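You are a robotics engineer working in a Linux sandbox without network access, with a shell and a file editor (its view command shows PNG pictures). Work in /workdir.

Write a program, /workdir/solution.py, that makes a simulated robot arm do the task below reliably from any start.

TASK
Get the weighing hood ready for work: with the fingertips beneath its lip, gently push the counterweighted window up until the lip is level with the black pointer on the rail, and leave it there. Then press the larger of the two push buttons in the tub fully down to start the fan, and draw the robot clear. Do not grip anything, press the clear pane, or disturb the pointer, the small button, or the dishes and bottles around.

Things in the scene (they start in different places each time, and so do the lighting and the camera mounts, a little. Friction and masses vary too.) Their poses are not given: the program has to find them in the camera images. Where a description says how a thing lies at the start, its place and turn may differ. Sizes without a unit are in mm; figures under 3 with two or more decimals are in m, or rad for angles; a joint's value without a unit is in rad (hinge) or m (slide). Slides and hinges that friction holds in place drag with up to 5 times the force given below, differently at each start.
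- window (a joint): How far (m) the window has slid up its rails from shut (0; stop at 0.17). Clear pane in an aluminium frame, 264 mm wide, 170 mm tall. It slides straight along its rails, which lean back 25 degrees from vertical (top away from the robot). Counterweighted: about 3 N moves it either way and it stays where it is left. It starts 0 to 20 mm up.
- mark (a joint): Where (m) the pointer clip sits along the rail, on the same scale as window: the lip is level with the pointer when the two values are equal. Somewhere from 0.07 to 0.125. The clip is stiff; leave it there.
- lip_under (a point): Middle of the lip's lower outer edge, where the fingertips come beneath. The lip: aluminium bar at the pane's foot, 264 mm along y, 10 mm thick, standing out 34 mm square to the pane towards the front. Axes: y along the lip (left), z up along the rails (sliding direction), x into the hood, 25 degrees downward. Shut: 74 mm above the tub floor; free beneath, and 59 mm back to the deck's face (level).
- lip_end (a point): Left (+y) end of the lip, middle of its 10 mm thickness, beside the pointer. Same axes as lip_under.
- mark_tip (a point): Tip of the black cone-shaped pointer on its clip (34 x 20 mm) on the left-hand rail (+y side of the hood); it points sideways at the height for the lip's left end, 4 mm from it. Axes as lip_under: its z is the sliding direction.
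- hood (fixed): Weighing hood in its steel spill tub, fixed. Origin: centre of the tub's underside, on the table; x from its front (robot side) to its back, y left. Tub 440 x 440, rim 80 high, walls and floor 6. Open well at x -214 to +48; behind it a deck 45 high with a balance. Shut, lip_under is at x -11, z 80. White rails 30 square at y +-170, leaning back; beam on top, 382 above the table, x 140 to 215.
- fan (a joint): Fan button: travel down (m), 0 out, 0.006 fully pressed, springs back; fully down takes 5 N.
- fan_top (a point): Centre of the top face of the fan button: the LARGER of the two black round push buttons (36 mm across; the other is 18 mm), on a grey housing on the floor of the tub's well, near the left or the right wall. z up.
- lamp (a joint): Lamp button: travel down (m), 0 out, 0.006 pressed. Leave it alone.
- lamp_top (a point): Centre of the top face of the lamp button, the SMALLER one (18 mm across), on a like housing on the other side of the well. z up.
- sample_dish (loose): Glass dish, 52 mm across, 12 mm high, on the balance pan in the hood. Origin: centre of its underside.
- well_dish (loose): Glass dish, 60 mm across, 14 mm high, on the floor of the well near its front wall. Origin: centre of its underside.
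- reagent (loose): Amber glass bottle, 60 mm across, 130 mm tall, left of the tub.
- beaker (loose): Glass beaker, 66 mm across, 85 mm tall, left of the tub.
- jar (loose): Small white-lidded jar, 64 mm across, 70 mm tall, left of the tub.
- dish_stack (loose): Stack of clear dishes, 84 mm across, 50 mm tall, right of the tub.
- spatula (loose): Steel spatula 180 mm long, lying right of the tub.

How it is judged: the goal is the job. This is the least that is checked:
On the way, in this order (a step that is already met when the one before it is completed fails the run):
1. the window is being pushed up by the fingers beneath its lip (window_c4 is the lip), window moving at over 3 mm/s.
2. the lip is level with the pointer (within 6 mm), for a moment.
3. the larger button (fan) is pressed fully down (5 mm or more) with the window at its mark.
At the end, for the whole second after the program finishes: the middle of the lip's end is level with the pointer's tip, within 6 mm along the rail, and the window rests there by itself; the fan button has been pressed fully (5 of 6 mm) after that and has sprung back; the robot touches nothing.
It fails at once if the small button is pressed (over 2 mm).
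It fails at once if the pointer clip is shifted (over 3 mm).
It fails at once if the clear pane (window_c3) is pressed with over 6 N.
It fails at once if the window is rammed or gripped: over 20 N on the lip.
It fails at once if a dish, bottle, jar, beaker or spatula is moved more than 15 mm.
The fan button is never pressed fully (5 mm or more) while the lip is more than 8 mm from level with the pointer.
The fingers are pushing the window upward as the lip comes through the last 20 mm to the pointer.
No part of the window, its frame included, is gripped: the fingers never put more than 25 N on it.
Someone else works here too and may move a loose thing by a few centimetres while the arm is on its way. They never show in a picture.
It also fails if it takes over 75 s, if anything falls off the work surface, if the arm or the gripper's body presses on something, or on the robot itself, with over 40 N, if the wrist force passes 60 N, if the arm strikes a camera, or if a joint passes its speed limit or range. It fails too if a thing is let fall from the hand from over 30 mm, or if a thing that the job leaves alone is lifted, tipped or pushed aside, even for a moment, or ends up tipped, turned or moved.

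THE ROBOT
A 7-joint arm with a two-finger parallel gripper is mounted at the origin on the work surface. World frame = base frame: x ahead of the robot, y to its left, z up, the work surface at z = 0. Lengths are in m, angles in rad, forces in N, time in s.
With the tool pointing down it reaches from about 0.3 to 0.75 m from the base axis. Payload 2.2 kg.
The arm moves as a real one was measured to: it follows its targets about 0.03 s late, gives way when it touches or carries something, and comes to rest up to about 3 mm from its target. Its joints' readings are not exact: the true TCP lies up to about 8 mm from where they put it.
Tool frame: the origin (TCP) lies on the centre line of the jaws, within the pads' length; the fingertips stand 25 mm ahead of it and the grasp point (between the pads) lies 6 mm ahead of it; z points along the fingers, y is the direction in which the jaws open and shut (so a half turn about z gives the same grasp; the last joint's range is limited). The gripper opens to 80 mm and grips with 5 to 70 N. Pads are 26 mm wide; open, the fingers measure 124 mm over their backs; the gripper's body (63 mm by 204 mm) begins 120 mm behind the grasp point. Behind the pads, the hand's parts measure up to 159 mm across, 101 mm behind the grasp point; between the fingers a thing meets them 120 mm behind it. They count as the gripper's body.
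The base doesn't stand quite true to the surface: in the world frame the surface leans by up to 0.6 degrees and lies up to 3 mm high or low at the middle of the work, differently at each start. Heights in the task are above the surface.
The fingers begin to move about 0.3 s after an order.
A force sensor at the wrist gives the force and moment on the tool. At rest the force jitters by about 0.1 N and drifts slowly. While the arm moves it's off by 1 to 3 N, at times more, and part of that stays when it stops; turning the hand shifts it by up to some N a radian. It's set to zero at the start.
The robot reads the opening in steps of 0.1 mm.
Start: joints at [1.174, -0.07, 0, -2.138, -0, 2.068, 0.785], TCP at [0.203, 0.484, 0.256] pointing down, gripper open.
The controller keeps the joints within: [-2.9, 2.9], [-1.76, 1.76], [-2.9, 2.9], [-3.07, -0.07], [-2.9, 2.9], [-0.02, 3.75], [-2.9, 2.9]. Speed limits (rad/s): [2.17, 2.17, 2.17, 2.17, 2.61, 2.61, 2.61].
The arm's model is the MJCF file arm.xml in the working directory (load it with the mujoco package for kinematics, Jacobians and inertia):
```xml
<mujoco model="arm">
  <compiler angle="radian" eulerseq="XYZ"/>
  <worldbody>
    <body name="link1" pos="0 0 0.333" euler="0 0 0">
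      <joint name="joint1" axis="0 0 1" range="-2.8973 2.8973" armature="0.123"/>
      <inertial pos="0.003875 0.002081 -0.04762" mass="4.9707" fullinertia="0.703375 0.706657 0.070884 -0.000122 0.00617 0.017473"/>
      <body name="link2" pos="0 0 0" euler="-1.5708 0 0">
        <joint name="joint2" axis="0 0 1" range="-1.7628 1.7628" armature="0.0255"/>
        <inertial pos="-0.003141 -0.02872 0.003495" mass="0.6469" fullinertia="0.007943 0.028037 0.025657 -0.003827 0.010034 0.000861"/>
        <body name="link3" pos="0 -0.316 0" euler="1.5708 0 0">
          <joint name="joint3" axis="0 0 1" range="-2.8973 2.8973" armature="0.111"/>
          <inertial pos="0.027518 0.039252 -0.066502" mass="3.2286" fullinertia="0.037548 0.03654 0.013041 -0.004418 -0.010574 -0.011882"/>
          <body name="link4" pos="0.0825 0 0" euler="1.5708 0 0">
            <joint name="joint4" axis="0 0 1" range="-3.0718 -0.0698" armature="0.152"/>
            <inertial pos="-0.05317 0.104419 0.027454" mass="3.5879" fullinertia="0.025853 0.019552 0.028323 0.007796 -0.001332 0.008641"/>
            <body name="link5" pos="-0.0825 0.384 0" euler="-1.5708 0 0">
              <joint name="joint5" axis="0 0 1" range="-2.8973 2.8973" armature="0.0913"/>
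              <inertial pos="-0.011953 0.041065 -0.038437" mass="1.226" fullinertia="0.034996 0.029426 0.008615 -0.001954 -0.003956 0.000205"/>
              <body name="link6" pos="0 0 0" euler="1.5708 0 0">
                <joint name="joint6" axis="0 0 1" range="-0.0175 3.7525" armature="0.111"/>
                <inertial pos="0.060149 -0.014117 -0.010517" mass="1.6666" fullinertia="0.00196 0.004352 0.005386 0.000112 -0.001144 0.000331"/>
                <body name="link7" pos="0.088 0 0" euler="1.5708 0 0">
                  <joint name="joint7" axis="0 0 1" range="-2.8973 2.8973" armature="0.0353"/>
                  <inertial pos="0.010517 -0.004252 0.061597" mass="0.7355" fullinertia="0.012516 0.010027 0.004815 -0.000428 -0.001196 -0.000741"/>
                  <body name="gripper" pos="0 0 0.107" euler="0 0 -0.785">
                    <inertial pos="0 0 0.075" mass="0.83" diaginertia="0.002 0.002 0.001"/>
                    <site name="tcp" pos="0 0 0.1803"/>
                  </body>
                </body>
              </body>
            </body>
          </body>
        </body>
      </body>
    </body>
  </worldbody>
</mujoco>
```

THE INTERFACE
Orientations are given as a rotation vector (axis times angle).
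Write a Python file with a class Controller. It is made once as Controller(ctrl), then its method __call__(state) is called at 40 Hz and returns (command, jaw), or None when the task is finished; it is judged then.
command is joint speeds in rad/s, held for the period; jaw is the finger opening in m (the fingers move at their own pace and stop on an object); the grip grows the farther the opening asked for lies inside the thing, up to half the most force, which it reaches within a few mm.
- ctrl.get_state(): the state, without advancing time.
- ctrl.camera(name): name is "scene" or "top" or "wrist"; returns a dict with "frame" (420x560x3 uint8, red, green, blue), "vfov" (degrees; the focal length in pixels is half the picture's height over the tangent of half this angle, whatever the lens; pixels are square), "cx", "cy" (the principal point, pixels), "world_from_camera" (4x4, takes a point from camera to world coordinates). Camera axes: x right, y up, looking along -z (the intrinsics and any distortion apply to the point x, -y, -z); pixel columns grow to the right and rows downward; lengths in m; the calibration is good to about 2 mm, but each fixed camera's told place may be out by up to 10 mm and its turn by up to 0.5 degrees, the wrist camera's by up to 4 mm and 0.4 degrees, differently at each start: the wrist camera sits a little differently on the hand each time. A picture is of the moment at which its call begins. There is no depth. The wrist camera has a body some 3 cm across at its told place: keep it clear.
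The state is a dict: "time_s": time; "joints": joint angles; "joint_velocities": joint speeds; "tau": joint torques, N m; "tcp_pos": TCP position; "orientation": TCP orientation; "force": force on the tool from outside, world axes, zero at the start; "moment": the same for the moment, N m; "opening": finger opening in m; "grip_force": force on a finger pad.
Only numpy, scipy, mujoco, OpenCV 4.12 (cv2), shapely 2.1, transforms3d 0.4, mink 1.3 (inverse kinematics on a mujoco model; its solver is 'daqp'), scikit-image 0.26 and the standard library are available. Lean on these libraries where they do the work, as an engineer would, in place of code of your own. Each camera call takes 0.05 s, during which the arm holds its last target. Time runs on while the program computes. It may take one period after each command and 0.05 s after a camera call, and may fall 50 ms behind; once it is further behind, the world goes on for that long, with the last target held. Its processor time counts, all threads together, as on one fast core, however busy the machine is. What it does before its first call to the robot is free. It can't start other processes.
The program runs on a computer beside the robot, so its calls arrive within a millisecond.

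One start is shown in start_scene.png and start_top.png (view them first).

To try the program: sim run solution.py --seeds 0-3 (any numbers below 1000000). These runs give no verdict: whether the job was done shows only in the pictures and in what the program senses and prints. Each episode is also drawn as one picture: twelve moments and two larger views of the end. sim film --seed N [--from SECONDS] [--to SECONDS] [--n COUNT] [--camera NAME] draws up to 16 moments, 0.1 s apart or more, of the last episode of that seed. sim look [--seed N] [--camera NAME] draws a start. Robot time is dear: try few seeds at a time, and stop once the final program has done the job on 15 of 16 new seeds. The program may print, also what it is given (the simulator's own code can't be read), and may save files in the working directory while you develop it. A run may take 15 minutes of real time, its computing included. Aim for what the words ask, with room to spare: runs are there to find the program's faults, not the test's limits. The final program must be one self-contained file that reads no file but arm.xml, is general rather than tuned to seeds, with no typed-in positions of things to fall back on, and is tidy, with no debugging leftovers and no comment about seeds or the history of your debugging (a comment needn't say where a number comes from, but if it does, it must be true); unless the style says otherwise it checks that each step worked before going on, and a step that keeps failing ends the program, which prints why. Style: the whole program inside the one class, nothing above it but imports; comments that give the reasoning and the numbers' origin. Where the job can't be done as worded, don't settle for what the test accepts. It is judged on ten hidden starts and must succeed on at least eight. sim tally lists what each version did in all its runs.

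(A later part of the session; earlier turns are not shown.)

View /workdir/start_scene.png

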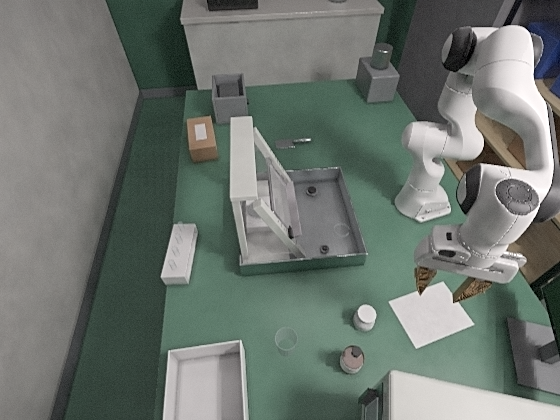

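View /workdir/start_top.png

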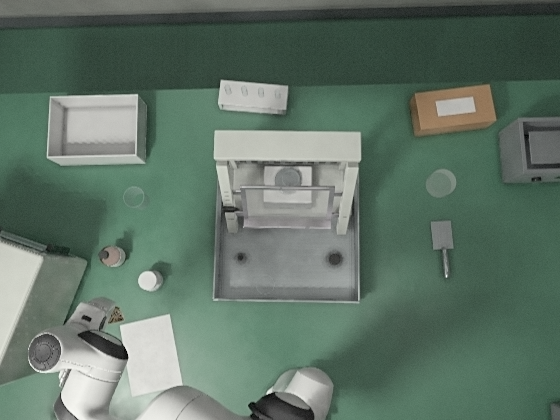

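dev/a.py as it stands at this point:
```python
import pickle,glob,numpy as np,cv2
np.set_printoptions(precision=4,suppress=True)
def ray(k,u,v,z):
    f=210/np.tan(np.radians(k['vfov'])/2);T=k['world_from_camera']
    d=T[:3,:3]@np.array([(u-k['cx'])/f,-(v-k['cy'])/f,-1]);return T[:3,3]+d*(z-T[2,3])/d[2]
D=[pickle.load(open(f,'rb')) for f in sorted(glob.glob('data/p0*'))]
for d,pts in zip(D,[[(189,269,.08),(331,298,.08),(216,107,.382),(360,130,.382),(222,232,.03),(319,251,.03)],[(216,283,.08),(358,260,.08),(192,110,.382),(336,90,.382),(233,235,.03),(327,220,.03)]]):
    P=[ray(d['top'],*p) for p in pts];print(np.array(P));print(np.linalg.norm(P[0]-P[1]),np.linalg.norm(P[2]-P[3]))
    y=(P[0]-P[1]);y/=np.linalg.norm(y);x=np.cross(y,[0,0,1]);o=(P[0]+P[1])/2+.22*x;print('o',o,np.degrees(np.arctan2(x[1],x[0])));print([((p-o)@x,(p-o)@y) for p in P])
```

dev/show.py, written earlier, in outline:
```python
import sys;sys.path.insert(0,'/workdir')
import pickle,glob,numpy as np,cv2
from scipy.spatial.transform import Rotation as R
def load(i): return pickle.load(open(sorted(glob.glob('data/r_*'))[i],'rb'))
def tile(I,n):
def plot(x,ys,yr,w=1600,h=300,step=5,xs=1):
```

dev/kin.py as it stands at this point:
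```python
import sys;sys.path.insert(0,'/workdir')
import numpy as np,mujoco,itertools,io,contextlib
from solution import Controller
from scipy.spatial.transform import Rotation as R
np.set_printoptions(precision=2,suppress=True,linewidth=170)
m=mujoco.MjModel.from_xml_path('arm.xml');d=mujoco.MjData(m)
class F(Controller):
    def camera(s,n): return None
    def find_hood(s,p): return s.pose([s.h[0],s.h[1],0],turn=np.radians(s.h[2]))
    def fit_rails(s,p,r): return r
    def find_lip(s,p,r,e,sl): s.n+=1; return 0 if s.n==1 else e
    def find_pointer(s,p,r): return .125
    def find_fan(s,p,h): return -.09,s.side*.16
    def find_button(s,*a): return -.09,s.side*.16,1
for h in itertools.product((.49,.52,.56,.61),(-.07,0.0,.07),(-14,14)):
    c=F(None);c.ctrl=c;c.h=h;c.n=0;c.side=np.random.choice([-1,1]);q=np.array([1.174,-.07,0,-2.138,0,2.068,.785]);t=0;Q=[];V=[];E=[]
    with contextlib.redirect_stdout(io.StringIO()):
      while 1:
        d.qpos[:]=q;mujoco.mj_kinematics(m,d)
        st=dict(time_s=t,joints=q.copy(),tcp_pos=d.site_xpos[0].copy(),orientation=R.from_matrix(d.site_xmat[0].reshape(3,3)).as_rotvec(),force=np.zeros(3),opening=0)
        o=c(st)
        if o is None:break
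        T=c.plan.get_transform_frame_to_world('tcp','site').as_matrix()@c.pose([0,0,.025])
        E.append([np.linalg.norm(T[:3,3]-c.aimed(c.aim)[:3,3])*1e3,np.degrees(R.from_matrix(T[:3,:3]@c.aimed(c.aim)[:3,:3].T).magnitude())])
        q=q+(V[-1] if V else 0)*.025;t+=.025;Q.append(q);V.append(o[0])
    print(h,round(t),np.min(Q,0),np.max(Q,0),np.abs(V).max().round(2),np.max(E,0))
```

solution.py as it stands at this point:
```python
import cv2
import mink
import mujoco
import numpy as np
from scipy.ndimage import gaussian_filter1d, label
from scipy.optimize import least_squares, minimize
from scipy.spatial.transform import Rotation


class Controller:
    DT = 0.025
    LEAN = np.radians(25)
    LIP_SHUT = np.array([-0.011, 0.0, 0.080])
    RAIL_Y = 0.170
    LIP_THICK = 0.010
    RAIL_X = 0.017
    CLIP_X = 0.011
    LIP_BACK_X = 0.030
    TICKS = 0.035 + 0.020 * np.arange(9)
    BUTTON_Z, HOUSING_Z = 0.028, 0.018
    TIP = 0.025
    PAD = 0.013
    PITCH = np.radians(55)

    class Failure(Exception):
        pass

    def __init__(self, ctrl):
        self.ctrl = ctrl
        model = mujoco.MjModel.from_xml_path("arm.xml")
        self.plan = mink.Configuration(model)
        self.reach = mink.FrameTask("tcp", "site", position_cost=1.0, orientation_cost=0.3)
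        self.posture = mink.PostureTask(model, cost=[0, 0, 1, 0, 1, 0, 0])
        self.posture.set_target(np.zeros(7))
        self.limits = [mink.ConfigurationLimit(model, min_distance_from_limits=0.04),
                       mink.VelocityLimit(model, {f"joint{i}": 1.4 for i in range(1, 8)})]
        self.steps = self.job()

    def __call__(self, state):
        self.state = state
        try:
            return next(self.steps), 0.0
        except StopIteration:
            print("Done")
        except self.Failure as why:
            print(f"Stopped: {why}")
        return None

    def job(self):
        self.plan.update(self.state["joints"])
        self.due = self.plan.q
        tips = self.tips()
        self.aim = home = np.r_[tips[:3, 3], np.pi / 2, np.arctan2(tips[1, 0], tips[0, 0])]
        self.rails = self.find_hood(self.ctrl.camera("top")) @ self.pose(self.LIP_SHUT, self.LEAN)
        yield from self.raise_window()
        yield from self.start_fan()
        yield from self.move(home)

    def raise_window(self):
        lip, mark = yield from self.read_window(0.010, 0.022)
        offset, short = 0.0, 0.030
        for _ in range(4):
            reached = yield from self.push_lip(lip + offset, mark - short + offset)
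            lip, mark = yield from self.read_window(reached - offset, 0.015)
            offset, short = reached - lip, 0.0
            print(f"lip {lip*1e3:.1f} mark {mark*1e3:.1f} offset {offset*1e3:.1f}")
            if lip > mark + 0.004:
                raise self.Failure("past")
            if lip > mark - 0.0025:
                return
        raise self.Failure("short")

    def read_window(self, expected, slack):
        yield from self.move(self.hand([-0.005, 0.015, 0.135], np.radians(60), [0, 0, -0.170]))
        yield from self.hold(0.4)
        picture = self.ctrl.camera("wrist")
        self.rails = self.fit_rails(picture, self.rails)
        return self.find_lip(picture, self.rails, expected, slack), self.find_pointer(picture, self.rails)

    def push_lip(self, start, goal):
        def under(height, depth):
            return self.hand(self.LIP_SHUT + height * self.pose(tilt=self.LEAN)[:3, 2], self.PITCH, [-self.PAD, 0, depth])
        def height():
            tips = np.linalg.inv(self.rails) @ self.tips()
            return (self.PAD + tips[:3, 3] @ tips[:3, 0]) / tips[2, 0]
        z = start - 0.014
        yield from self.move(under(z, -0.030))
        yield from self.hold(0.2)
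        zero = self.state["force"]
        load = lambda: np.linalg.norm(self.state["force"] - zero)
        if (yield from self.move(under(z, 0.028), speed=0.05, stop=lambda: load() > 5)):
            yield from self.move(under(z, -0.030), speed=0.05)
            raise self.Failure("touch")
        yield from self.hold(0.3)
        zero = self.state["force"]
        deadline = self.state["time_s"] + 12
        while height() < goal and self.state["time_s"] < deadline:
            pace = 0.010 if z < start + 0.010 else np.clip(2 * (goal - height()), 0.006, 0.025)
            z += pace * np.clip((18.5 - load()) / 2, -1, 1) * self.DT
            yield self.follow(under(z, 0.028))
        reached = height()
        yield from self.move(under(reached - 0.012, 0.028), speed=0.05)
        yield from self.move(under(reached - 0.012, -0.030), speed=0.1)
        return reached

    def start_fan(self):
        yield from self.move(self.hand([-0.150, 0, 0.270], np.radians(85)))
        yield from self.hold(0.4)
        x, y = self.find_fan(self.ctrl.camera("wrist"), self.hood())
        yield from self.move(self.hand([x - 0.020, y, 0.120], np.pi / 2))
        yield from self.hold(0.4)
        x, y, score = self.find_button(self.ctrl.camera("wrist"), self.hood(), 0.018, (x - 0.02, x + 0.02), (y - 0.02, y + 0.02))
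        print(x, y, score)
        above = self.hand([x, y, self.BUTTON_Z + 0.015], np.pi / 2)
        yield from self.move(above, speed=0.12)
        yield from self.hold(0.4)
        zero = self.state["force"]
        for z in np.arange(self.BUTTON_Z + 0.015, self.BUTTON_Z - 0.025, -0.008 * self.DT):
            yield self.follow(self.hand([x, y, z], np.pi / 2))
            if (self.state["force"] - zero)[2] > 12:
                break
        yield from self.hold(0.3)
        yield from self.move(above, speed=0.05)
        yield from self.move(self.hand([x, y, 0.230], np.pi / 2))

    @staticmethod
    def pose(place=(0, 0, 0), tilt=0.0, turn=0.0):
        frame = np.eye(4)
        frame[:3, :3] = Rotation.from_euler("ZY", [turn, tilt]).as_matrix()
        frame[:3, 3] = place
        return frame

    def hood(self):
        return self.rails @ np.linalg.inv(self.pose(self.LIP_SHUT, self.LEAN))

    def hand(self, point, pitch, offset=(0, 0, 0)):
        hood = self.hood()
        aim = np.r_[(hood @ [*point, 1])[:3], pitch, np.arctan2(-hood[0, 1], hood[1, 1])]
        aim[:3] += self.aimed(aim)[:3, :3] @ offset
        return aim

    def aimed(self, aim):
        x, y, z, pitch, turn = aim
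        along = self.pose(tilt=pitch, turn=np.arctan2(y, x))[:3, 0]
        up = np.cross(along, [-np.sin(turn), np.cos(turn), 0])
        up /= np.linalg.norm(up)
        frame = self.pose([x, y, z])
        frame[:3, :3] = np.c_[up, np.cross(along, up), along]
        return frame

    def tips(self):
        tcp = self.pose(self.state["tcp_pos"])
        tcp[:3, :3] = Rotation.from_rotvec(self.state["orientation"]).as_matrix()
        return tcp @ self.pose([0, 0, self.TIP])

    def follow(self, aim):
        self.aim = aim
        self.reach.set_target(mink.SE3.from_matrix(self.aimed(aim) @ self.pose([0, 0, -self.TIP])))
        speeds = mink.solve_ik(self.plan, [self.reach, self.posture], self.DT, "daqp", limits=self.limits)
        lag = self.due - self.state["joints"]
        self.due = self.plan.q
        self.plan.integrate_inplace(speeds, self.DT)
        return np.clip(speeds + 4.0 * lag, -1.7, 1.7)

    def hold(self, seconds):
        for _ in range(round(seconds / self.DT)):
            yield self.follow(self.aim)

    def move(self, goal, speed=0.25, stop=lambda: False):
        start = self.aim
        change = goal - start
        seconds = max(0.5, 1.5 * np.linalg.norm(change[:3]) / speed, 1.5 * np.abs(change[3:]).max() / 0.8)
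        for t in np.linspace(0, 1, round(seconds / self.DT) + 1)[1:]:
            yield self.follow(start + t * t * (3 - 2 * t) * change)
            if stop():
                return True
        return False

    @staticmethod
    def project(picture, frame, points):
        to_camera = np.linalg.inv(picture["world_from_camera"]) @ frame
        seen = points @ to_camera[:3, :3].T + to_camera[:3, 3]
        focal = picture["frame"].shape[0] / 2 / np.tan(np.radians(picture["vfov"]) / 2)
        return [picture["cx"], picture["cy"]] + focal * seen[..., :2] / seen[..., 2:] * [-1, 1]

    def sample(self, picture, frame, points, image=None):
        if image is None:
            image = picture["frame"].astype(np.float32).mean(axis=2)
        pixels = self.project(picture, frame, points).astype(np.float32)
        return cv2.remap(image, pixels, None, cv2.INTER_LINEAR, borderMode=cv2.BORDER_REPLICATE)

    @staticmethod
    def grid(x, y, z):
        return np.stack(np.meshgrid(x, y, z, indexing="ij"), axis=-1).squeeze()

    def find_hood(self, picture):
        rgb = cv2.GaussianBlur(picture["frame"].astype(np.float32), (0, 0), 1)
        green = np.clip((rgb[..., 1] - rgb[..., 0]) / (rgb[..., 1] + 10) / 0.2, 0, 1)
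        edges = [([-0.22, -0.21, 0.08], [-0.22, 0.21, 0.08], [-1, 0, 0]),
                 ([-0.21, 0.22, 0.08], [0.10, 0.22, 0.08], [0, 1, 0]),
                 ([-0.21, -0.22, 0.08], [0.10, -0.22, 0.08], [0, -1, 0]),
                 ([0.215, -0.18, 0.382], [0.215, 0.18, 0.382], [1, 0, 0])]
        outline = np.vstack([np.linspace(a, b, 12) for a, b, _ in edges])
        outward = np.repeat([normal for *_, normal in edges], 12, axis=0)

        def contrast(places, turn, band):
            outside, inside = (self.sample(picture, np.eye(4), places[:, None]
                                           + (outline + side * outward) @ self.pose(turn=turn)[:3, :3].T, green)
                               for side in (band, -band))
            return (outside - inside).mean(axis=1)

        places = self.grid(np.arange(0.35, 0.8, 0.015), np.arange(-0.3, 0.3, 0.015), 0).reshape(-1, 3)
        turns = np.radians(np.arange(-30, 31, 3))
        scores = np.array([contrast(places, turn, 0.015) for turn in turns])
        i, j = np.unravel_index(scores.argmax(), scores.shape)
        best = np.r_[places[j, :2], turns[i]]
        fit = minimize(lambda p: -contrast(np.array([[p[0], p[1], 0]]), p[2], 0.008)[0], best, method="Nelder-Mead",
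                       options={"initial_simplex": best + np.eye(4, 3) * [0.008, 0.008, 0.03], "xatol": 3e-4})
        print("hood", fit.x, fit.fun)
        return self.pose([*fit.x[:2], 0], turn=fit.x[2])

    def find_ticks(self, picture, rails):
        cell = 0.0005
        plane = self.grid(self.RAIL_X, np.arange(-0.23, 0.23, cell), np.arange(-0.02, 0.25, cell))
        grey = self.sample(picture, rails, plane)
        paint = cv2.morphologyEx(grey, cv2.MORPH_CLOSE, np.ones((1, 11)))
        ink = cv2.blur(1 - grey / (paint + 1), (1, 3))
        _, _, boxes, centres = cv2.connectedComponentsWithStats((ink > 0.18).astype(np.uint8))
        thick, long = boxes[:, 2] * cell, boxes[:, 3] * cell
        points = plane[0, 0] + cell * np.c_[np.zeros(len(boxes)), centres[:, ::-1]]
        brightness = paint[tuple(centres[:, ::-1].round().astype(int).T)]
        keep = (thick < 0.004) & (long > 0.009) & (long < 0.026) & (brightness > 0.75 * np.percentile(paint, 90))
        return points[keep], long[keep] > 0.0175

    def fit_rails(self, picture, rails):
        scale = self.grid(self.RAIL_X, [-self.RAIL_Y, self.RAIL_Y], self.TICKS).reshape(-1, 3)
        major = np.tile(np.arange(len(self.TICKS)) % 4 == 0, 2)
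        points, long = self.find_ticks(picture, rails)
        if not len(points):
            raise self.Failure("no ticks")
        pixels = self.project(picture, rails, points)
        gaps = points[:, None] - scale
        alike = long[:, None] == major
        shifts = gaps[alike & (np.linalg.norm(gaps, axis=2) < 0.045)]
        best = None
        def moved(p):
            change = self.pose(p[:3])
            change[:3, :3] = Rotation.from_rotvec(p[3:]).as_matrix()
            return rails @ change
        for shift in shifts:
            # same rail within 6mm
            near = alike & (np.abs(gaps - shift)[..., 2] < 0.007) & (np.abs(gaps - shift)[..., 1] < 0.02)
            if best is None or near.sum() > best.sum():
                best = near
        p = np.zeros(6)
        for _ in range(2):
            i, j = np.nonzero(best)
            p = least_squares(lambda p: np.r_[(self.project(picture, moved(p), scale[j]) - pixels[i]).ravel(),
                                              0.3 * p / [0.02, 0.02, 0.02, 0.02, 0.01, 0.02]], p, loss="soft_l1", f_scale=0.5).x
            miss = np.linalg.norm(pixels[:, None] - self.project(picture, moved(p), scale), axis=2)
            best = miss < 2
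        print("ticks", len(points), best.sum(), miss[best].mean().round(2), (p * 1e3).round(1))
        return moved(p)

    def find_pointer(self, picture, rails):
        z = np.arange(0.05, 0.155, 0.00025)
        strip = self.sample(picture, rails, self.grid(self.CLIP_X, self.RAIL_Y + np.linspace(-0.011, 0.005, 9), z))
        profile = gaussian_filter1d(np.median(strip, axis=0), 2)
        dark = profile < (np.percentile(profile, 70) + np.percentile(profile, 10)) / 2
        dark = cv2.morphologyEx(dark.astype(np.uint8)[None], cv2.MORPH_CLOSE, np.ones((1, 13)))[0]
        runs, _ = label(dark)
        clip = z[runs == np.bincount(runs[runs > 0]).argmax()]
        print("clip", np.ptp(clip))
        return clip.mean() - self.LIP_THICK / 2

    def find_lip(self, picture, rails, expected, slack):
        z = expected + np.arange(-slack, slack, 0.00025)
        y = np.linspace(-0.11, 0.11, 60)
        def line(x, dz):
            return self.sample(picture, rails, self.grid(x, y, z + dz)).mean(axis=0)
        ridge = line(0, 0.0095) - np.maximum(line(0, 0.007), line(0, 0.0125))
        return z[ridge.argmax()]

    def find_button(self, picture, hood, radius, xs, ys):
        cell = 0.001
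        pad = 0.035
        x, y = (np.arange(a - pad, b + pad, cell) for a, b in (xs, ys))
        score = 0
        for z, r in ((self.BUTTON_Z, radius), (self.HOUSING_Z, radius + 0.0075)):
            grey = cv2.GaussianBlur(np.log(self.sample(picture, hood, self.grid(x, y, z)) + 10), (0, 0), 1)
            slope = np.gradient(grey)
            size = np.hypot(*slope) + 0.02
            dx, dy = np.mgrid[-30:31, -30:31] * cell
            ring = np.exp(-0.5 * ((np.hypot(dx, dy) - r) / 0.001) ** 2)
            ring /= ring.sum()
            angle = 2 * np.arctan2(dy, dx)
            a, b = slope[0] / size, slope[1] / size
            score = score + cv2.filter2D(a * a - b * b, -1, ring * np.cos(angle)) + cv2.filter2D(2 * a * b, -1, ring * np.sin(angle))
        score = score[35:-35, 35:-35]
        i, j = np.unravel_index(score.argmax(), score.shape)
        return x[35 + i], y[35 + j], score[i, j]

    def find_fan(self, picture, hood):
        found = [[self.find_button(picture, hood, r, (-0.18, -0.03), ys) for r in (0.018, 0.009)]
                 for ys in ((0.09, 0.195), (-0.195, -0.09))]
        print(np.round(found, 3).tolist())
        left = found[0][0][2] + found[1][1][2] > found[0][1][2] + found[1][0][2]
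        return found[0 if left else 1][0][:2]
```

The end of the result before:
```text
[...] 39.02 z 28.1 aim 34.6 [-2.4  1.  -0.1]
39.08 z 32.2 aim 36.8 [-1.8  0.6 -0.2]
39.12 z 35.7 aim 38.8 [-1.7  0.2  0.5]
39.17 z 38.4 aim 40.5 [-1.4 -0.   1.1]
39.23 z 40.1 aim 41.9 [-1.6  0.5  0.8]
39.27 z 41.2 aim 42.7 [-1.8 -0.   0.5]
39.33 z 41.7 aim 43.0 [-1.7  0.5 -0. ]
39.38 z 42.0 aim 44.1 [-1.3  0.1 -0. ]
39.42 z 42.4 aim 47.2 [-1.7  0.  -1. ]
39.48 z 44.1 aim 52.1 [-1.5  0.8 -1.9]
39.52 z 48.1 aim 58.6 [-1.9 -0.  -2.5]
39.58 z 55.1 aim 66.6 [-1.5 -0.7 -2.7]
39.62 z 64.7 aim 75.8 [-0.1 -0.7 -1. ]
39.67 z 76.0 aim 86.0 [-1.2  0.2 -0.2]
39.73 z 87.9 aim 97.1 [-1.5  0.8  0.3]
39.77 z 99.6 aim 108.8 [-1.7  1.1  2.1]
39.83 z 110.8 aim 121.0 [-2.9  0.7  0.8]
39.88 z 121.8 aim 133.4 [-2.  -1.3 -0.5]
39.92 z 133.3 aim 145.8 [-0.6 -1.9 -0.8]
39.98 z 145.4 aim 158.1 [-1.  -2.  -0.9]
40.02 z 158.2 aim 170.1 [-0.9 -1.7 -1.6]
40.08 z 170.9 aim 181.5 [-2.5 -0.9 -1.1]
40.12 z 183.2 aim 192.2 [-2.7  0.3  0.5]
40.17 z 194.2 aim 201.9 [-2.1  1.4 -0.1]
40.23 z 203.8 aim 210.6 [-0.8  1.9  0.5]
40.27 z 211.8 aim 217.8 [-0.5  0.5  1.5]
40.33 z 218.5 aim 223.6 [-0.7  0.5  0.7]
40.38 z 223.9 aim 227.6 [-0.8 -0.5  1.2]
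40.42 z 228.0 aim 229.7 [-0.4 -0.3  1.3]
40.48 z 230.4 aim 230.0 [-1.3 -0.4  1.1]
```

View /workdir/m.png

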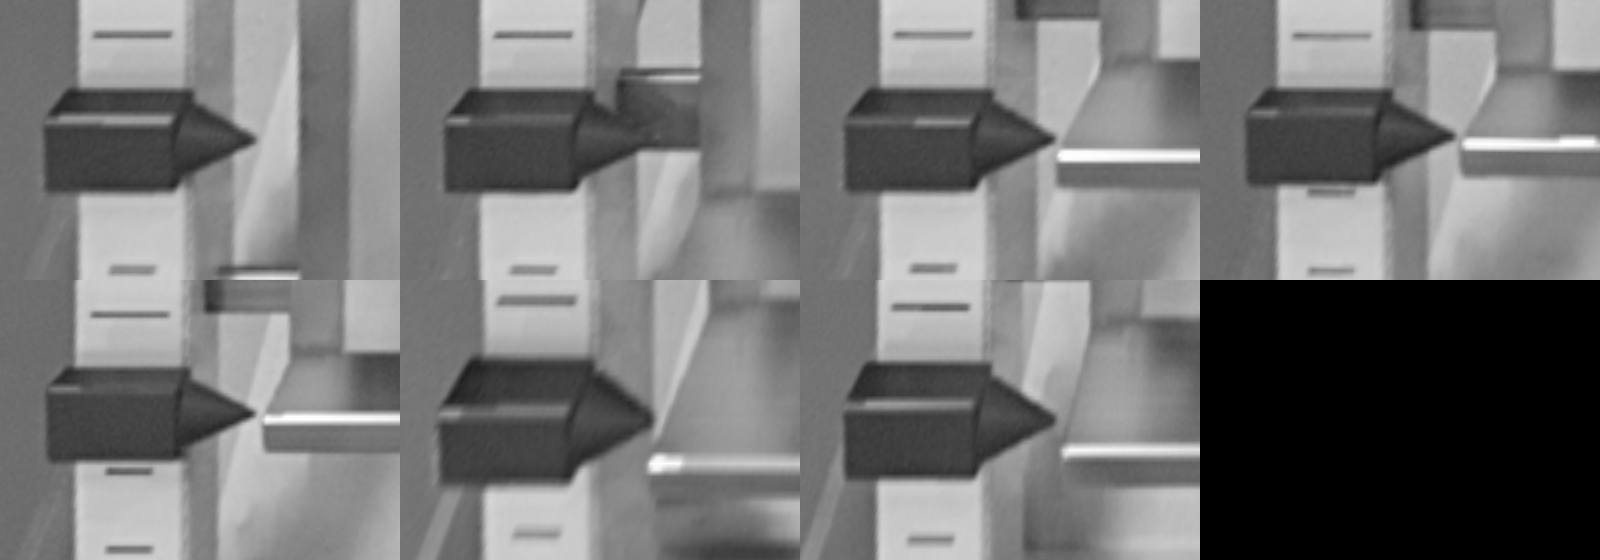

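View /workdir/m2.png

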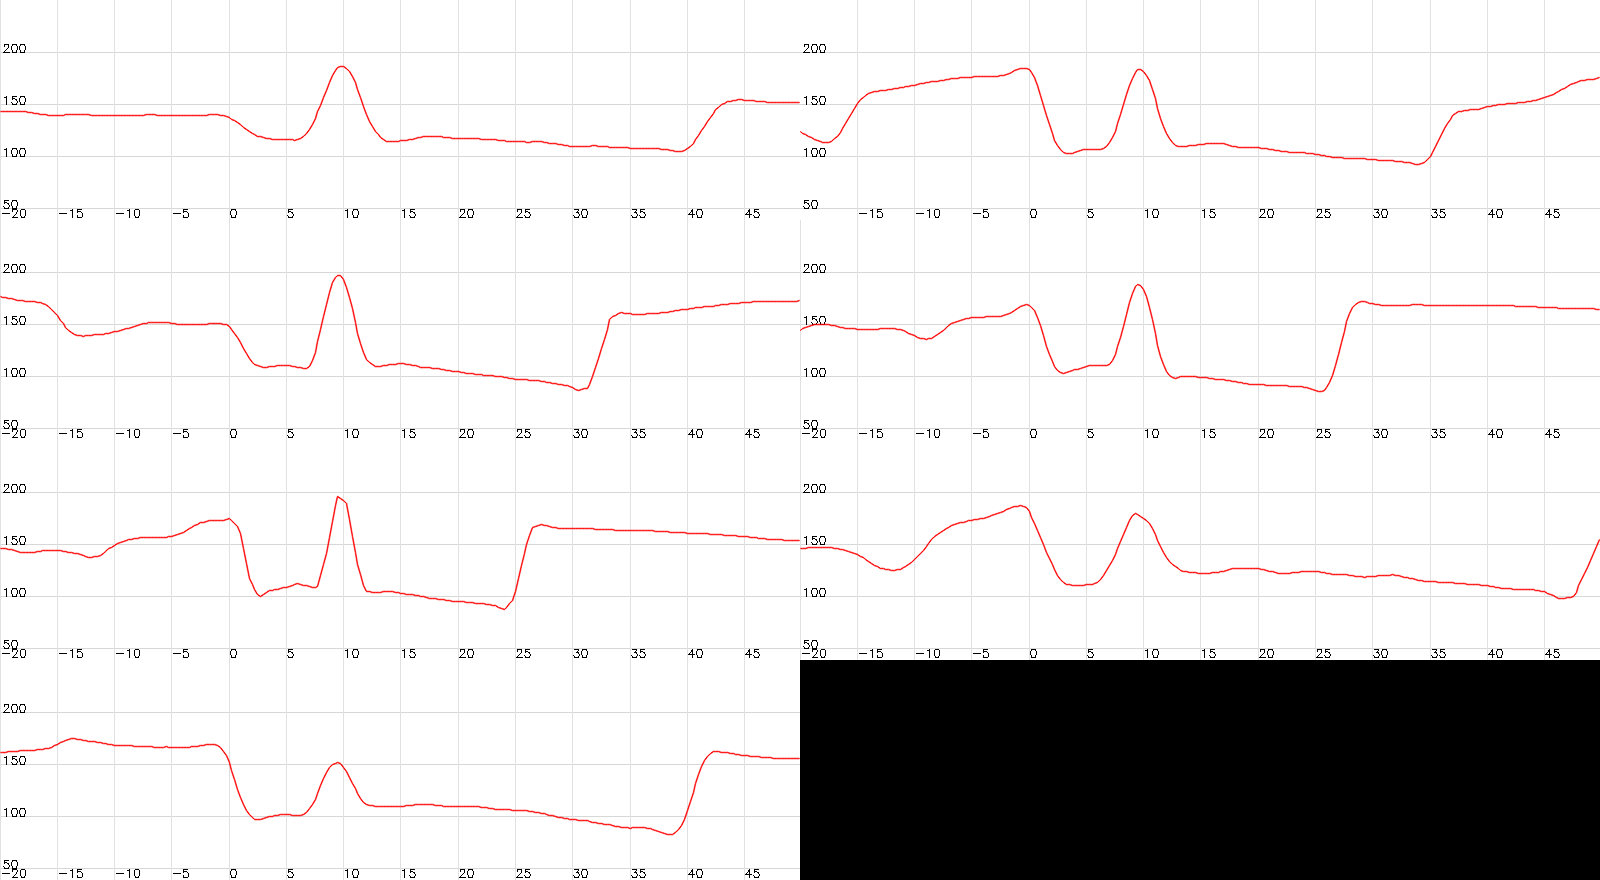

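```bash
cd /workdir; cat > solution.py <<'E'
import cv2
import mink
import mujoco
import numpy as np
from scipy.ndimage import label, median_filter
from scipy.optimize import least_squares, minimize
from scipy.spatial.transform import Rotation


class Controller:
    """Raises the hood's window to its pointer, presses the fan button and draws back.

    The top camera finds the hood roughly. The wrist camera then fixes it from the scale printed on
    the two rails, and reads the lip and the pointer against that same scale, so that errors of the
    camera's mount and of the joints drop out of the gap between them. The jaws stay shut and empty.

    Frames: "hood" is the task's. "rails" has its origin at lip_under with the window shut, and the
    lip's axes (x into the hood, y left, z up the rails), so a z in it is a window or mark value.
    An "aim" is (x, y, z, pitch, turn) of the fingertips in the world; see aimed().
    The steps are generators that yield one command of joint speeds per period.
    """

    # From the task's description.
    DT = 0.025
    LEAN = np.radians(25)
    LIP_SHUT = np.array([-0.011, 0.0, 0.080])
    LIP_THICK = 0.010
    RAIL_Y = 0.170
    FAN_RADIUS, LAMP_RADIUS = 0.018, 0.009
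    TIP = 0.025   # fingertips ahead of the TCP
    PAD = 0.013   # half the fingers' width

    # The hood's build, triangulated from wrist pictures: rails x of the rails' front faces, of the
    # pointer's axis and of the line where the lip's top meets the pane; the scale's ticks, of which
    # every fourth is long; hood z of the buttons' tops and of their housings, and the housings' brim.
    RAIL_X, POINTER_X, LIP_BACK_X = 0.017, 0.011, 0.030
    TICKS = 0.035 + 0.020 * np.arange(9)
    BUTTON_Z, HOUSING_Z, BRIM = 0.027, 0.017, 0.0075

    # The flattest the fingers can point at the shut lip before joint 6 runs out of range.
    PUSH_PITCH = np.radians(55)

    class Failure(Exception):
        """A step did not work; the message says why."""

    def __init__(self, ctrl):
        self.ctrl = ctrl
        model = mujoco.MjModel.from_xml_path("arm.xml")
        self.plan = mink.Configuration(model)
        # Place outweighs orientation, so at a joint limit the hand steepens and the tips stay on course.
        self.reach = mink.FrameTask("tcp", "site", position_cost=1.0, orientation_cost=0.03)
        # Joints 3 and 5 stay at zero, which keeps the arm in one vertical plane.
        self.planar = mink.PostureTask(model, cost=[0, 0, 1, 0, 1, 0, 0])
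        self.planar.set_target(np.zeros(7))
        # Well inside the joints' ranges and their 2.17 rad/s, to leave room for the servo's share.
        self.limits = [mink.ConfigurationLimit(model, min_distance_from_limits=0.04),
                       mink.VelocityLimit(model, {f"joint{i}": 1.4 for i in range(1, 8)})]
        self.state = self.aim = self.due = self.rails = None
        self.steps = self.job()

    def __call__(self, state):
        self.state = state
        try:
            return next(self.steps), 0.0
        except StopIteration:
            print("Done: window at its mark, fan started, arm clear.")
        except self.Failure as why:
            print(f"Stopped: {why}.")
        return None

    # ------------------------------------------------------------------ the job

    def job(self):
        self.plan.update(self.state["joints"])
        self.due = self.plan.q
        tips = self.tips()
        self.aim = home = np.r_[tips[:3, 3], np.pi / 2, np.arctan2(tips[1, 0], tips[0, 0])]
        hood = yield from self.look("top", [home] * 3, self.find_hood)
        self.rails = hood @ self.pose(self.LIP_SHUT, self.LEAN)
        yield from self.raise_window()
        yield from self.start_fan()
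        yield from self.move(home)
        if np.linalg.norm(self.tips()[:3, 3] - home[:3]) > 0.03:
            raise self.Failure("the arm did not get back to where it started")

    def look(self, camera, aims, find):
        """Returns find(picture) for the first of the aims from which it succeeds."""
        for aim in aims:
            yield from self.move(aim)
            yield from self.hold(0.4)
            try:
                return find(self.ctrl.camera(camera))
            except self.Failure as why:
                print(f"Looking again: {why}.")
                last = why
        raise last

    def raise_window(self):
        """Lifts in two strokes, as the window can't be pulled back from beneath.

        The first stops 30 mm short. Looking at where it left the lip gives the offset between where
        the joints put the fingers and where they are, so the second can take the lip through the
        last 20 mm in one push and stop on the pointer. A third is spare.
        """
        lip, mark = yield from self.read_window(0.010, 0.020)   # it starts 0 to 20 mm up
        offset = 0.0
        for short in (0.030, 0.0, 0.0):
            reached = yield from self.push_lip(lip + offset, mark - short + offset)
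            lip, mark = yield from self.read_window(reached - offset, 0.014)
            offset = reached - lip
            print(f"Lip at {lip * 1e3:.1f} mm, pointer at {mark * 1e3:.1f} mm.")
            # 6 mm are allowed, and a reading is good to about 1 mm.
            if lip > mark + 0.0045:
                raise self.Failure("the lip has gone past the pointer")
            if lip > mark - 0.0025:
                return
        raise self.Failure("the lip still stands short of the pointer")

    def read_window(self, expected, slack):
        """Stands back and returns the window's value, sought near the expected one, and the mark's."""
        def read(picture):
            rails = self.fit_rails(picture, self.rails)
            values = self.find_lip(picture, rails, expected, slack), self.find_pointer(picture, rails)
            self.rails = rails
            return values

        # From 170 mm back both rails are in the picture, and the lip is above the fingers in it.
        # The camera sits 15 mm right of the fingers. Other pitches move reflections elsewhere.
        aims = [self.hand([-0.005, 0.015, 0.135], np.radians(pitch), [0, 0, -back])
                for pitch, back in ((60, 0.170), (66, 0.190), (56, 0.200))]
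        return (yield from self.look("wrist", aims, read))

    def push_lip(self, start, goal):
        """Slips the fingertips under the middle of the lip, lifts it from start to goal and backs out.

        Returns the window value that the joints' readings gave at the end of the push.
        """
        inside, outside = 0.028, -0.030   # fingertips beyond the lip's edge, along the fingers

        def under(height, depth, give=0.0):
            """The aim at which the fingers' upper face meets the lip's edge at this window value."""
            edge = self.LIP_SHUT + self.pose(tilt=self.LEAN)[:3, :3] @ [give, 0, height]
            return self.hand(edge, self.PUSH_PITCH, [-self.PAD, 0, depth])

        def lifted():
            """The window value at which the lip's edge lies on the fingers' upper face now."""
            tips = np.linalg.inv(self.rails) @ self.tips()
            return (self.PAD + tips[:3, 3] @ tips[:3, 0]) / tips[2, 0]

        def load():
            return (self.state["force"] - zero) @ self.rails[:3, :3]

        # 16 mm below the lip covers the camera mount's 4 mm and the joints' 8 mm.
        height = start - 0.016
        yield from self.move(under(height, outside))
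        yield from self.hold(0.3)
        zero = self.state["force"]
        if (yield from self.move(under(height, inside), 0.06, stop=lambda: np.linalg.norm(load()) > 5)):
            yield from self.move(under(height, outside), 0.06)
            raise self.Failure("the fingers met something on their way under the lip")
        yield from self.hold(0.3)

        zero, give = self.state["force"], 0.0
        deadline = self.state["time_s"] + 3 + (goal - height) / 0.007
        while lifted() < goal and self.state["time_s"] < deadline:
            # Slow to meet the lip and to stop, and slower as the load nears the 20 N allowed
            # (the window may drag with 15 N).
            pace = 0.010 if height < start + 0.008 else np.clip(2 * (goal - lifted()), 0.006, 0.025)
            height += min(pace, 0.003 * (19 - np.linalg.norm(load()))) * self.DT
            # Friction lets the fingers press on the lip across the rails too, which only adds to
            # its load: yield that way by 1 mm per N, slowly enough not to ring.
            give += 1.5 * (0.001 * load()[0] - give) * self.DT
            yield self.follow(under(height, inside, give))
        reached = lifted()

        # Down first, so that the fingers don't drag the lip as they leave.
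        yield from self.move(under(reached - 0.012, inside, give), 0.05)
        yield from self.move(under(reached - 0.012, outside), 0.12)
        if reached < goal:
            raise self.Failure("the window does not slide under a gentle push")
        return reached

    def start_fan(self):
        # From here the camera has the whole well in view, clear of the fingers.
        aims = [self.hand([-0.150, 0, z], np.radians(pitch))
                for z, pitch in ((0.270, 85), (0.290, 90), (0.250, 80))]
        place = yield from self.look("wrist", aims, self.choose_fan)
        for _ in range(2):
            # A close look halves the error that the camera's turn causes, and confirms the size.
            aims = [self.hand([place[0] + dx, place[1] + dy, 0.120], np.pi / 2)
                    for dx, dy in ((-0.020, 0), (-0.045, 0.015), (-0.030, -0.015))]
            place = yield from self.look("wrist", aims, lambda picture: self.confirm_fan(picture, place))
            if (yield from self.press(place)):
                # Straight up until the fingertips are above the rim and the 130 mm bottle.
                yield from self.move(self.hand([*place, 0.230], np.pi / 2))
                return
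        raise self.Failure("the fan button did not go down to its stop")

    def press(self, place):
        """Presses straight down and lets go; says whether it felt a button's stroke and then its stop."""
        top = self.BUTTON_Z + 0.015
        yield from self.move(self.hand([*place, top], np.pi / 2), 0.12)
        yield from self.hold(0.4)
        zero, felt = self.state["force"][2], []
        for z in np.arange(top, self.BUTTON_Z - 0.022, -0.008 * self.DT):
            yield self.follow(self.hand([*place, z], np.pi / 2))
            felt.append((self.tips()[2, 3], self.state["force"][2] - zero))
            if felt[-1][1] > 11:   # the spring's 5 N, the sensor's 3 N and as much to spare
                break
        yield from self.hold(0.1)
        yield from self.move(self.hand([*place, top], np.pi / 2), 0.04)
        # The spring gives through 6 mm; the housing or the floor would stop the fingers within 1 mm.
        heights, forces = np.transpose(felt)
        stroke = heights[forces < 2].min(initial=heights[0]) - heights[-1]
        print(f"Button gave {stroke * 1e3:.1f} mm, pressed with {forces[-1]:.1f} N.")
        return forces[-1] > 11 and stroke > 0.003

    # ------------------------------------------------------------------ frames and motion

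    @staticmethod
    def pose(place=(0, 0, 0), tilt=0.0, turn=0.0):
        """A 4x4 frame turned about z, then tilted so that its x axis dips."""
        frame = np.eye(4)
        frame[:3, :3] = Rotation.from_euler("ZY", [turn, tilt]).as_matrix()
        frame[:3, 3] = place
        return frame

    def hood(self):
        return self.rails @ np.linalg.inv(self.pose(self.LIP_SHUT, self.LEAN))

    def tips(self):
        """The tool frame at the fingertips, as the joints' readings put it."""
        tcp = self.pose(self.state["tcp_pos"])
        tcp[:3, :3] = Rotation.from_rotvec(self.state["orientation"]).as_matrix()
        return tcp @ self.pose([0, 0, self.TIP])

    def hand(self, point, pitch, offset=(0, 0, 0)):
        """The aim that puts the fingertips at an offset (tool axes) from a point (hood frame)."""
        hood = self.hood()
        aim = np.r_[(hood @ [*point, 1])[:3], pitch, np.arctan2(-hood[0, 1], hood[1, 1])]
        aim[:3] += self.aimed(aim)[:3, :3] @ offset
        return aim

    def aimed(self, aim):
        """The fingertips' frame for an aim.

        The fingers point away from the base, dipped by the pitch: squaring them to the hood would
        take the arm near a singularity at the lip. They are rolled, camera uppermost, so that their
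        upper face lies along the lip of a hood with the given turn.
        """
        x, y, z, pitch, turn = aim
        along = self.pose(tilt=pitch, turn=np.arctan2(y, x))[:3, 0]
        up = np.cross(along, [-np.sin(turn), np.cos(turn), 0])
        up /= np.linalg.norm(up)
        frame = self.pose([x, y, z])
        frame[:3, :3] = np.c_[up, np.cross(along, up), along]
        return frame

    def follow(self, aim):
        """One period's joint speeds towards an aim."""
        self.aim = aim
        self.reach.set_target(mink.SE3.from_matrix(self.aimed(aim) @ self.pose([0, 0, -self.TIP])))
        speeds = mink.solve_ik(self.plan, [self.reach, self.planar], self.DT, "daqp", limits=self.limits)
        # The arm runs about a period late; what it lacks beyond that is sag and friction, which
        # this feedback takes up in a quarter of a second.
        lag = self.due - self.state["joints"]
        self.due = self.plan.q
        self.plan.integrate_inplace(speeds, self.DT)
        return np.clip(speeds + 4.0 * lag, -1.7, 1.7)

    def hold(self, seconds):
        for _ in range(round(seconds / self.DT)):
            yield self.follow(self.aim)

    def move(self, goal, speed=0.25, stop=lambda: False):
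        """Takes the fingertips along a straight line; returns True if stop() cut it short."""
        start, change = self.aim, goal - self.aim
        # A half cosine peaks at pi/2 times its mean rate; the hand turns at up to 0.8 rad/s.
        seconds = max(0.5, np.pi / 2 * max(np.linalg.norm(change[:3]) / speed, *np.abs(change[3:]) / 0.8))
        for phase in np.linspace(0, np.pi, round(seconds / self.DT) + 1)[1:]:
            yield self.follow(start + change * (1 - np.cos(phase)) / 2)
            if stop():
                return True
        return False

    # ------------------------------------------------------------------ vision

    @staticmethod
    def grid(x, y, z):
        """The points of a plane: one coordinate is a number, the other two give rows and columns."""
        return np.stack(np.meshgrid(x, y, z, indexing="ij"), axis=-1).squeeze()

    @staticmethod
    def project(picture, frame, points):
        """The pixels at which points, given in a frame, appear."""
        to_camera = np.linalg.inv(picture["world_from_camera"]) @ frame
        seen = points @ to_camera[:3, :3].T + to_camera[:3, 3]
        focal = picture["frame"].shape[0] / 2 / np.tan(np.radians(picture["vfov"]) / 2)
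        return [picture["cx"], picture["cy"]] + focal * seen[..., :2] / seen[..., 2:] * [-1, 1]

    def sample(self, picture, frame, points, image=None):
        """The picture's brightness (or another image of its size) at a grid of points in a frame."""
        if image is None:
            image = cv2.cvtColor(picture["frame"], cv2.COLOR_RGB2GRAY).astype(np.float32)
        pixels = self.project(picture, frame, points).astype(np.float32)
        return cv2.remap(image, pixels, None, cv2.INTER_LINEAR, borderMode=cv2.BORDER_REPLICATE)

    def find_hood(self, picture):
        """The hood's frame: where its outline has green bench outside it and grey or white inside."""
        rgb = cv2.GaussianBlur(picture["frame"].astype(np.float32), (0, 0), 1)
        # On the bench red falls short of green by a fifth or more, in light or shade.
        green = np.clip((rgb[..., 1] - rgb[..., 0]) / (rgb[..., 1] + 10) / 0.2, 0, 1)
        # Start, end and outward normal of the rim's front and sides, and of the beam's back.
        edges = [([-0.22, -0.21, 0.08], [-0.22, 0.21, 0.08], [-1, 0, 0]),
                 ([-0.21, 0.22, 0.08], [0.10, 0.22, 0.08], [0, 1, 0]),
                 ([-0.21, -0.22, 0.08], [0.10, -0.22, 0.08], [0, -1, 0]),
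                 ([0.215, -0.18, 0.382], [0.215, 0.18, 0.382], [1, 0, 0])]
        outline = np.vstack([np.linspace(start, end, 12) for start, end, _ in edges])
        outward = np.repeat([normal for *_, normal in edges], 12, axis=0)

        def contrast(places, turn, band):
            rotation = self.pose(turn=turn)[:3, :3]
            outer, inner = (self.sample(picture, np.eye(4),
                                        places[:, None] + (outline + side * outward) @ rotation.T, green)
                            for side in (band, -band))
            return (outer - inner).mean(axis=1)

        # Try all places within the arm's reach, then polish the best.
        places = self.grid(np.arange(0.35, 0.8, 0.015), np.arange(-0.3, 0.3, 0.015), 0).reshape(-1, 3)
        turns = np.radians(np.arange(-30, 31, 3))
        scores = np.array([contrast(places, turn, 0.015) for turn in turns])
        i, j = np.unravel_index(scores.argmax(), scores.shape)
        best = np.r_[places[j, :2], turns[i]]
        fit = minimize(lambda p: -contrast(np.array([[p[0], p[1], 0]]), p[2], 0.008)[0], best,
                       method="Nelder-Mead",
                       options={"initial_simplex": best + np.eye(4, 3) * [0.008, 0.008, 0.03], "xatol": 3e-4})
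        if -fit.fun < 0.35:   # half of what the hood's outline gives
            raise self.Failure("the top camera does not show the hood")
        return self.pose([*fit.x[:2], 0], turn=fit.x[2])

    def find_ticks(self, picture, rails):
        """The middles of short dark strokes in the plane of the rails' faces, and which are long."""
        cell = 0.0005
        plane = self.grid(self.RAIL_X, np.arange(-0.23, 0.23, cell), np.arange(-0.02, 0.25, cell))
        grey = self.sample(picture, rails, plane)
        paint = cv2.morphologyEx(grey, cv2.MORPH_CLOSE, np.ones((1, 11)))   # thin strokes wiped out
        ink = cv2.blur(1 - grey / (paint + 1), (1, 3))
        _, _, boxes, centres = cv2.connectedComponentsWithStats((ink > 0.18).astype(np.uint8))
        thick, length = boxes[:, cv2.CC_STAT_WIDTH] * cell, boxes[:, cv2.CC_STAT_HEIGHT] * cell
        points = plane[0, 0] + cell * np.c_[np.zeros(len(boxes)), centres[:, ::-1]]
        keep = (thick < 0.004) & (length > 0.009) & (length < 0.026)   # ticks are about 13 and 21 mm long
        return points[keep], length[keep] > 0.017

    def fit_rails(self, picture, rails):
        """Corrects the rails frame so that the two scales fall on the ticks in the picture."""
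        scale = self.grid(self.RAIL_X, [-self.RAIL_Y, self.RAIL_Y], self.TICKS).reshape(-1, 3)
        points, long = self.find_ticks(picture, rails)
        pixels = self.project(picture, rails, points)

        # The first guess may be out by more than a tick's 20 mm, so take the shift that pairs most
        # ticks, long with long and short with short.
        gaps = points[:, None] - scale
        alike = long[:, None] == np.tile(np.arange(len(self.TICKS)) % 4 == 0, 2)
        pairs = max((alike & (np.abs(gaps - shift) < [1, 0.020, 0.007]).all(axis=2)
                     for shift in gaps[alike & (np.linalg.norm(gaps, axis=2) < 0.05)]),
                    key=np.sum, default=np.zeros_like(alike))

        def moved(change):
            frame = self.pose(change[:3])
            frame[:3, :3] = Rotation.from_rotvec(change[3:]).as_matrix()
            return rails @ frame

        def misfit(change, seen, known):
            # A tick is good to 0.3 pixels, the guess to 20 mm and 0.02 rad.
            misses = self.project(picture, moved(change), scale[known]) - pixels[seen]
            return np.r_[misses.ravel() / 0.3, change / 0.02]

        change = np.zeros(6)
        for _ in range(2):
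            change = least_squares(misfit, change, args=np.nonzero(pairs), loss="soft_l1").x
            pairs = np.linalg.norm(pixels[:, None] - self.project(picture, moved(change), scale), axis=2) < 2
        # Of the nine ticks on a rail the clip hides up to two, and the picture's edge may cut some.
        per_rail = (pairs & alike).any(axis=0).reshape(2, -1).sum(axis=1)
        if per_rail.min() < 3 or per_rail.sum() < 10:
            raise self.Failure("the scales on the rails can't be made out")
        return moved(change)

    def find_pointer(self, picture, rails):
        """The mark's value: the middle of the clip's dark outline on the white rail is the cone's axis."""
        z = np.arange(0.045, 0.160, 0.00025)   # the mark's range and the clip's size beyond it
        across = self.RAIL_Y + np.linspace(-0.011, 0.005, 9)
        strip = self.sample(picture, rails, self.grid(self.POINTER_X, across, z))
        profile = median_filter(np.median(strip, axis=0), 21)   # over 5 mm: wipes out ticks and glints
        black, white = np.percentile(profile, [10, 70])
        runs, _ = label(profile <= (black + white) / 2)
        clip = z[runs == np.bincount(runs[runs > 0]).argmax()]
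        # It is 20 mm tall, and its top face shows as well.
        if black > 0.7 * white or not 0.018 < np.ptp(clip) < 0.033:
            raise self.Failure("the pointer can't be made out")
        return clip.mean() - self.LIP_THICK / 2   # it points at the middle of the lip's thickness

    def find_lip(self, picture, rails, expected, slack):
        """The window's value, from the lip's three long edges.

        The upper front edge is rounded and shows as a bright line, the sharpest sign. The steps in
        brightness at the lower front edge and where the lip meets the pane back it up.
        """
        z = expected + np.arange(-slack, slack, 0.00025)

        def line(x, above):
            return self.sample(picture, rails, self.grid(x, np.linspace(-0.11, 0.11, 60), z + above)).mean(axis=0)

        def step(x, above):
            return np.abs(line(x, above + 0.002) - line(x, above - 0.002))

        edge = self.LIP_THICK - 0.0005   # the middle of the rounding
        glint = line(0, edge) - np.maximum(line(0, edge - 0.003), line(0, edge + 0.003))
        score = glint + 0.3 * (step(0, 0.001) + step(self.LIP_BACK_X, self.LIP_THICK))
        best = score.argmax()
        rival = score[np.abs(z - z[best]) > 0.004].max()
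        if score[best] < max(15, 1.5 * rival):   # in grey levels; the floor's grain gives a few
            raise self.Failure("the lip can't be made out")
        return z[best]

    def find_button(self, picture, radius, xs, ys):
        """The best place (hood x, y) in a box for a button of this radius, and its score.

        The glossy tops can be as light as the housings, and the small button's housing is as wide
        as the large button, so brightness and blob size mislead. The score is instead the share of
        two circles, the top's and the housing's, along which an edge runs: 0 for none, 1 for all.
        """
        cell, margin = 0.001, 30
        x, y = (np.arange(low - margin * cell, high + margin * cell, cell) for low, high in (xs, ys))
        dx, dy = np.mgrid[-margin:margin + 1, -margin:margin + 1] * cell
        doubled = 2 * np.arctan2(dy, dx)   # doubling angles makes an edge's sign irrelevant
        score = 0
        for z, r in ((self.BUTTON_Z, radius), (self.HOUSING_Z, radius + self.BRIM)):
            grey = np.log(self.sample(picture, self.hood(), self.grid(x, y, z)) + 10)
            slope = np.gradient(cv2.GaussianBlur(grey, (0, 0), 1))
            a, b = slope / (np.hypot(*slope) + 0.02)   # unit directions, fading where the slope is noise
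            ring = np.exp(-0.5 * ((np.hypot(dx, dy) - r) / cell) ** 2)
            ring /= 2 * ring.sum()
            score += (cv2.filter2D(a * a - b * b, -1, ring * np.cos(doubled))
                      + cv2.filter2D(2 * a * b, -1, ring * np.sin(doubled)))
        score = score[margin:-margin, margin:-margin]
        i, j = np.unravel_index(score.argmax(), score.shape)
        return np.array([x[margin + i], y[margin + j]]), score[i, j]

    def choose_fan(self, picture):
        """The fan button's place: fits both sizes along both side walls and takes the better pairing."""
        xs, sides = (-0.190, -0.030), ((0.080, 0.195), (-0.195, -0.080))
        large, small = ([self.find_button(picture, radius, xs, ys) for ys in sides]
                        for radius in (self.FAN_RADIUS, self.LAMP_RADIUS))
        lead = (large[0][1] + small[1][1]) - (large[1][1] + small[0][1])
        if abs(lead) < 0.1:   # a third of the usual lead
            raise self.Failure("the two buttons can't be told apart")
        return large[0 if lead > 0 else 1][0]

    def confirm_fan(self, picture, place):
        """The fan button's place, from close by, provided that it still looks like the large one."""
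        xs, ys = place[:, None] + [-0.015, 0.015]
        place, score = self.find_button(picture, self.FAN_RADIUS, xs, ys)
        if score < max(0.2, self.find_button(picture, self.LAMP_RADIUS, xs, ys)[1]):
            raise self.Failure("the large button is not where it was first seen")
        return place
E
cat > dev/replay.py <<'E'
# re-runs the vision on saved pictures and prints the margins of its checks
from show import *
import re
src=open('solution.py').read()
src=src.replace("        if -fit.fun <","        print('hood',fit.x.round(3),round(-fit.fun,2),end=' ')\n        if -fit.fun <")
src=src.replace("        if per_rail.min()","        print('| ticks',per_rail,(change*1e3).round().astype(int) if abs(change).max()>.005 else '',end=' ')\n        if per_rail.min()")
src=src.replace("        if black >","        print('clip %.2f %.0f'%(black/white,np.ptp(clip)*1e3),end=' ')\n        if black >")
src=src.replace("        if score[best] <","        print('lip %.0f/%.0f g%.0f'%(score[best],rival,glint[best]),end=' ')\n        if score[best] <")
src=src.replace("        if abs(lead)","        print('| lead %.2f'%lead,end=' ')\n        if abs(lead)")
src=src.replace("        if score < max","        print('close %.2f/%.2f'%(score,self.find_button(picture, self.LAMP_RADIUS, xs, ys)[1]),end=' ')\n        if score < max")
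exec(src)
N=len(glob.glob('data/r_*'))
for i in range(int(sys.argv[1]) if len(sys.argv)>1 else 0,N):
    d=load(i);P=d['pics'];c=Controller(None);print('\n#',i,end=' ')
    try:
        c.rails=c.find_hood(P[0])@c.pose(c.LIP_SHUT,c.LEAN);print()
        for j,k in enumerate(P[1:4]):
            c.rails=c.fit_rails(k,c.rails);m=c.find_pointer(k,c.rails);l=c.find_lip(k,c.rails,[.01,m-.03,m][j],[.02,.014,.014][j]);print('-> %.1f %.1f'%(l*1e3,m*1e3))
        p=c.choose_fan(P[-2]);print(p,c.confirm_fan(P[-1],p),end='')
    except c.Failure as e: print('FAIL',e)
print()
E
python dev/replay.py; sed -i 's/def find_button.*/def confirm_fan(s,p,pl): return pl/; s/def find_fan.*/def choose_fan(s,p): return np.array([-.09,s.side*.16])\n    def press(s,p):\n        yield from Controller.press(s,p)\n        return True/' dev/kin.py; sed -i 's/(.49,.52,.56,.61),(-.07,0.0,.07)/(.48,.50,.52,.62),(-.07,0.0)/' dev/kin.py; python dev/kin.py
```

```text

# 0 hood [0.567 0.04  0.18 ] 0.69 
| ticks [9 6] [ 3 -9 -3  2 23  3] clip 0.33 26 lip 79/23 g63 -> 0.3 87.6
| ticks [9 6]  clip 0.34 26 lip 109/29 g71 -> 53.9 87.9
| ticks [9 7]  clip 0.34 26 lip 120/28 g87 -> 88.6 87.6
| lead 0.30 close 0.43/0.22 [-0.082  0.145] [-0.079  0.146]
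(0.48, -0.07, -14) 43 [-0.54 -1.07 -0.   -3.03 -0.    1.95  0.49] [ 1.17  0.18  0.   -2.14  0.    3.71  0.95] 1.35 [3.07 7.96]
(0.48, -0.07, 14) 42 [-0.31 -1.1  -0.   -3.03 -0.    1.99  0.23] [ 1.17  0.18  0.   -2.14  0.    3.71  0.86] 1.35 [3.06 7.9 ]
(0.48, 0.0, -14) 42 [-0.37 -1.04 -0.   -3.03 -0.    1.97  0.66] [ 1.17  0.17  0.   -2.14  0.    3.71  1.14] 1.36 [3.43 8.93]
(0.48, 0.0, 14) 41 [-0.11 -1.07 -0.   -3.03 -0.    1.97  0.43] [ 1.17  0.17  0.   -2.14  0.    3.71  0.92] 1.36 [3.55 9.21]
(0.5, -0.07, -14) 43 [-0.51 -0.99 -0.   -3.03 -0.    1.97  0.52] [ 1.17  0.22  0.   -2.14  0.    3.71  0.94] 1.26 [1.27 3.16]
(0.5, -0.07, 14) 42 [-0.29 -1.02 -0.   -3.03 -0.    2.02  0.25] [ 1.17  0.22  0.   -2.14  0.    3.71  0.84] 1.26 [1.33 3.3 ]
(0.5, 0.0, -14) 41 [-0.01 -0.95 -0.   -3.03 -0.    2.    0.79] [ 1.17  0.22  0.   -2.14  0.    3.71  1.43] 1.27 [1.62 4.11]
(0.5, 0.0, 14) 41 [-0.1  -0.99 -0.   -3.03 -0.    2.    0.44] [ 1.17  0.21  0.   -2.14  0.    3.71  0.9 ] 1.27 [1.79 4.55]
(0.52, -0.07, -14) 43 [-0.49 -0.92 -0.   -3.01 -0.    1.99  0.54] [ 1.17  0.25  0.   -2.14  0.    3.7   0.94] 1.32 [0.12 0.  ]
(0.52, -0.07, 14) 44 [-0.51 -0.95 -0.   -3.01 -0.    2.03  0.03] [ 1.17  0.32  0.   -2.12  0.    3.69  0.79] 1.31 [0.11 0.  ]
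(0.52, 0.0, -14) 42 [-0.33 -0.88 -0.   -3.02 -0.    2.01  0.7 ] [ 1.17  0.24  0.   -2.14  0.    3.7   1.12] 1.33 [0.12 0.  ]
(0.52, 0.0, 14) 43 [-0.38 -0.91 -0.   -3.03 -0.    2.02  0.16] [ 1.17  0.26  0.   -2.14  0.    3.7   0.8 ] 1.33 [0.11 0.  ]
(0.62, -0.07, -14) 42 [-0.12 -0.65 -0.   -2.7  -0.    2.03  0.79] [ 1.17  0.43  0.   -1.94  0.    3.52  1.23] 1.1 [0.08 0.  ]
(0.62, -0.07, 14) 44 [-0.43 -0.67 -0.   -2.72 -0.    1.99  0.11] [ 1.17  0.52  0.   -1.77  0.    3.52  0.79] 1.09 [0.08 0.  ]
(0.62, 0.0, -14) 42 [-0.01 -0.6  -0.   -2.71 -0.    2.02  0.79] [ 1.17  0.47  0.   -1.87  0.    3.53  1.35] 1.1 [0.08 0.  ]
(0.62, 0.0, 14) 42 [-0.08 -0.62 -0.   -2.72 -0.    2.07  0.47] [ 1.17  0.37  0.   -2.14  0.    3.53  0.81] 1.09 [0.08 0.  ]
```

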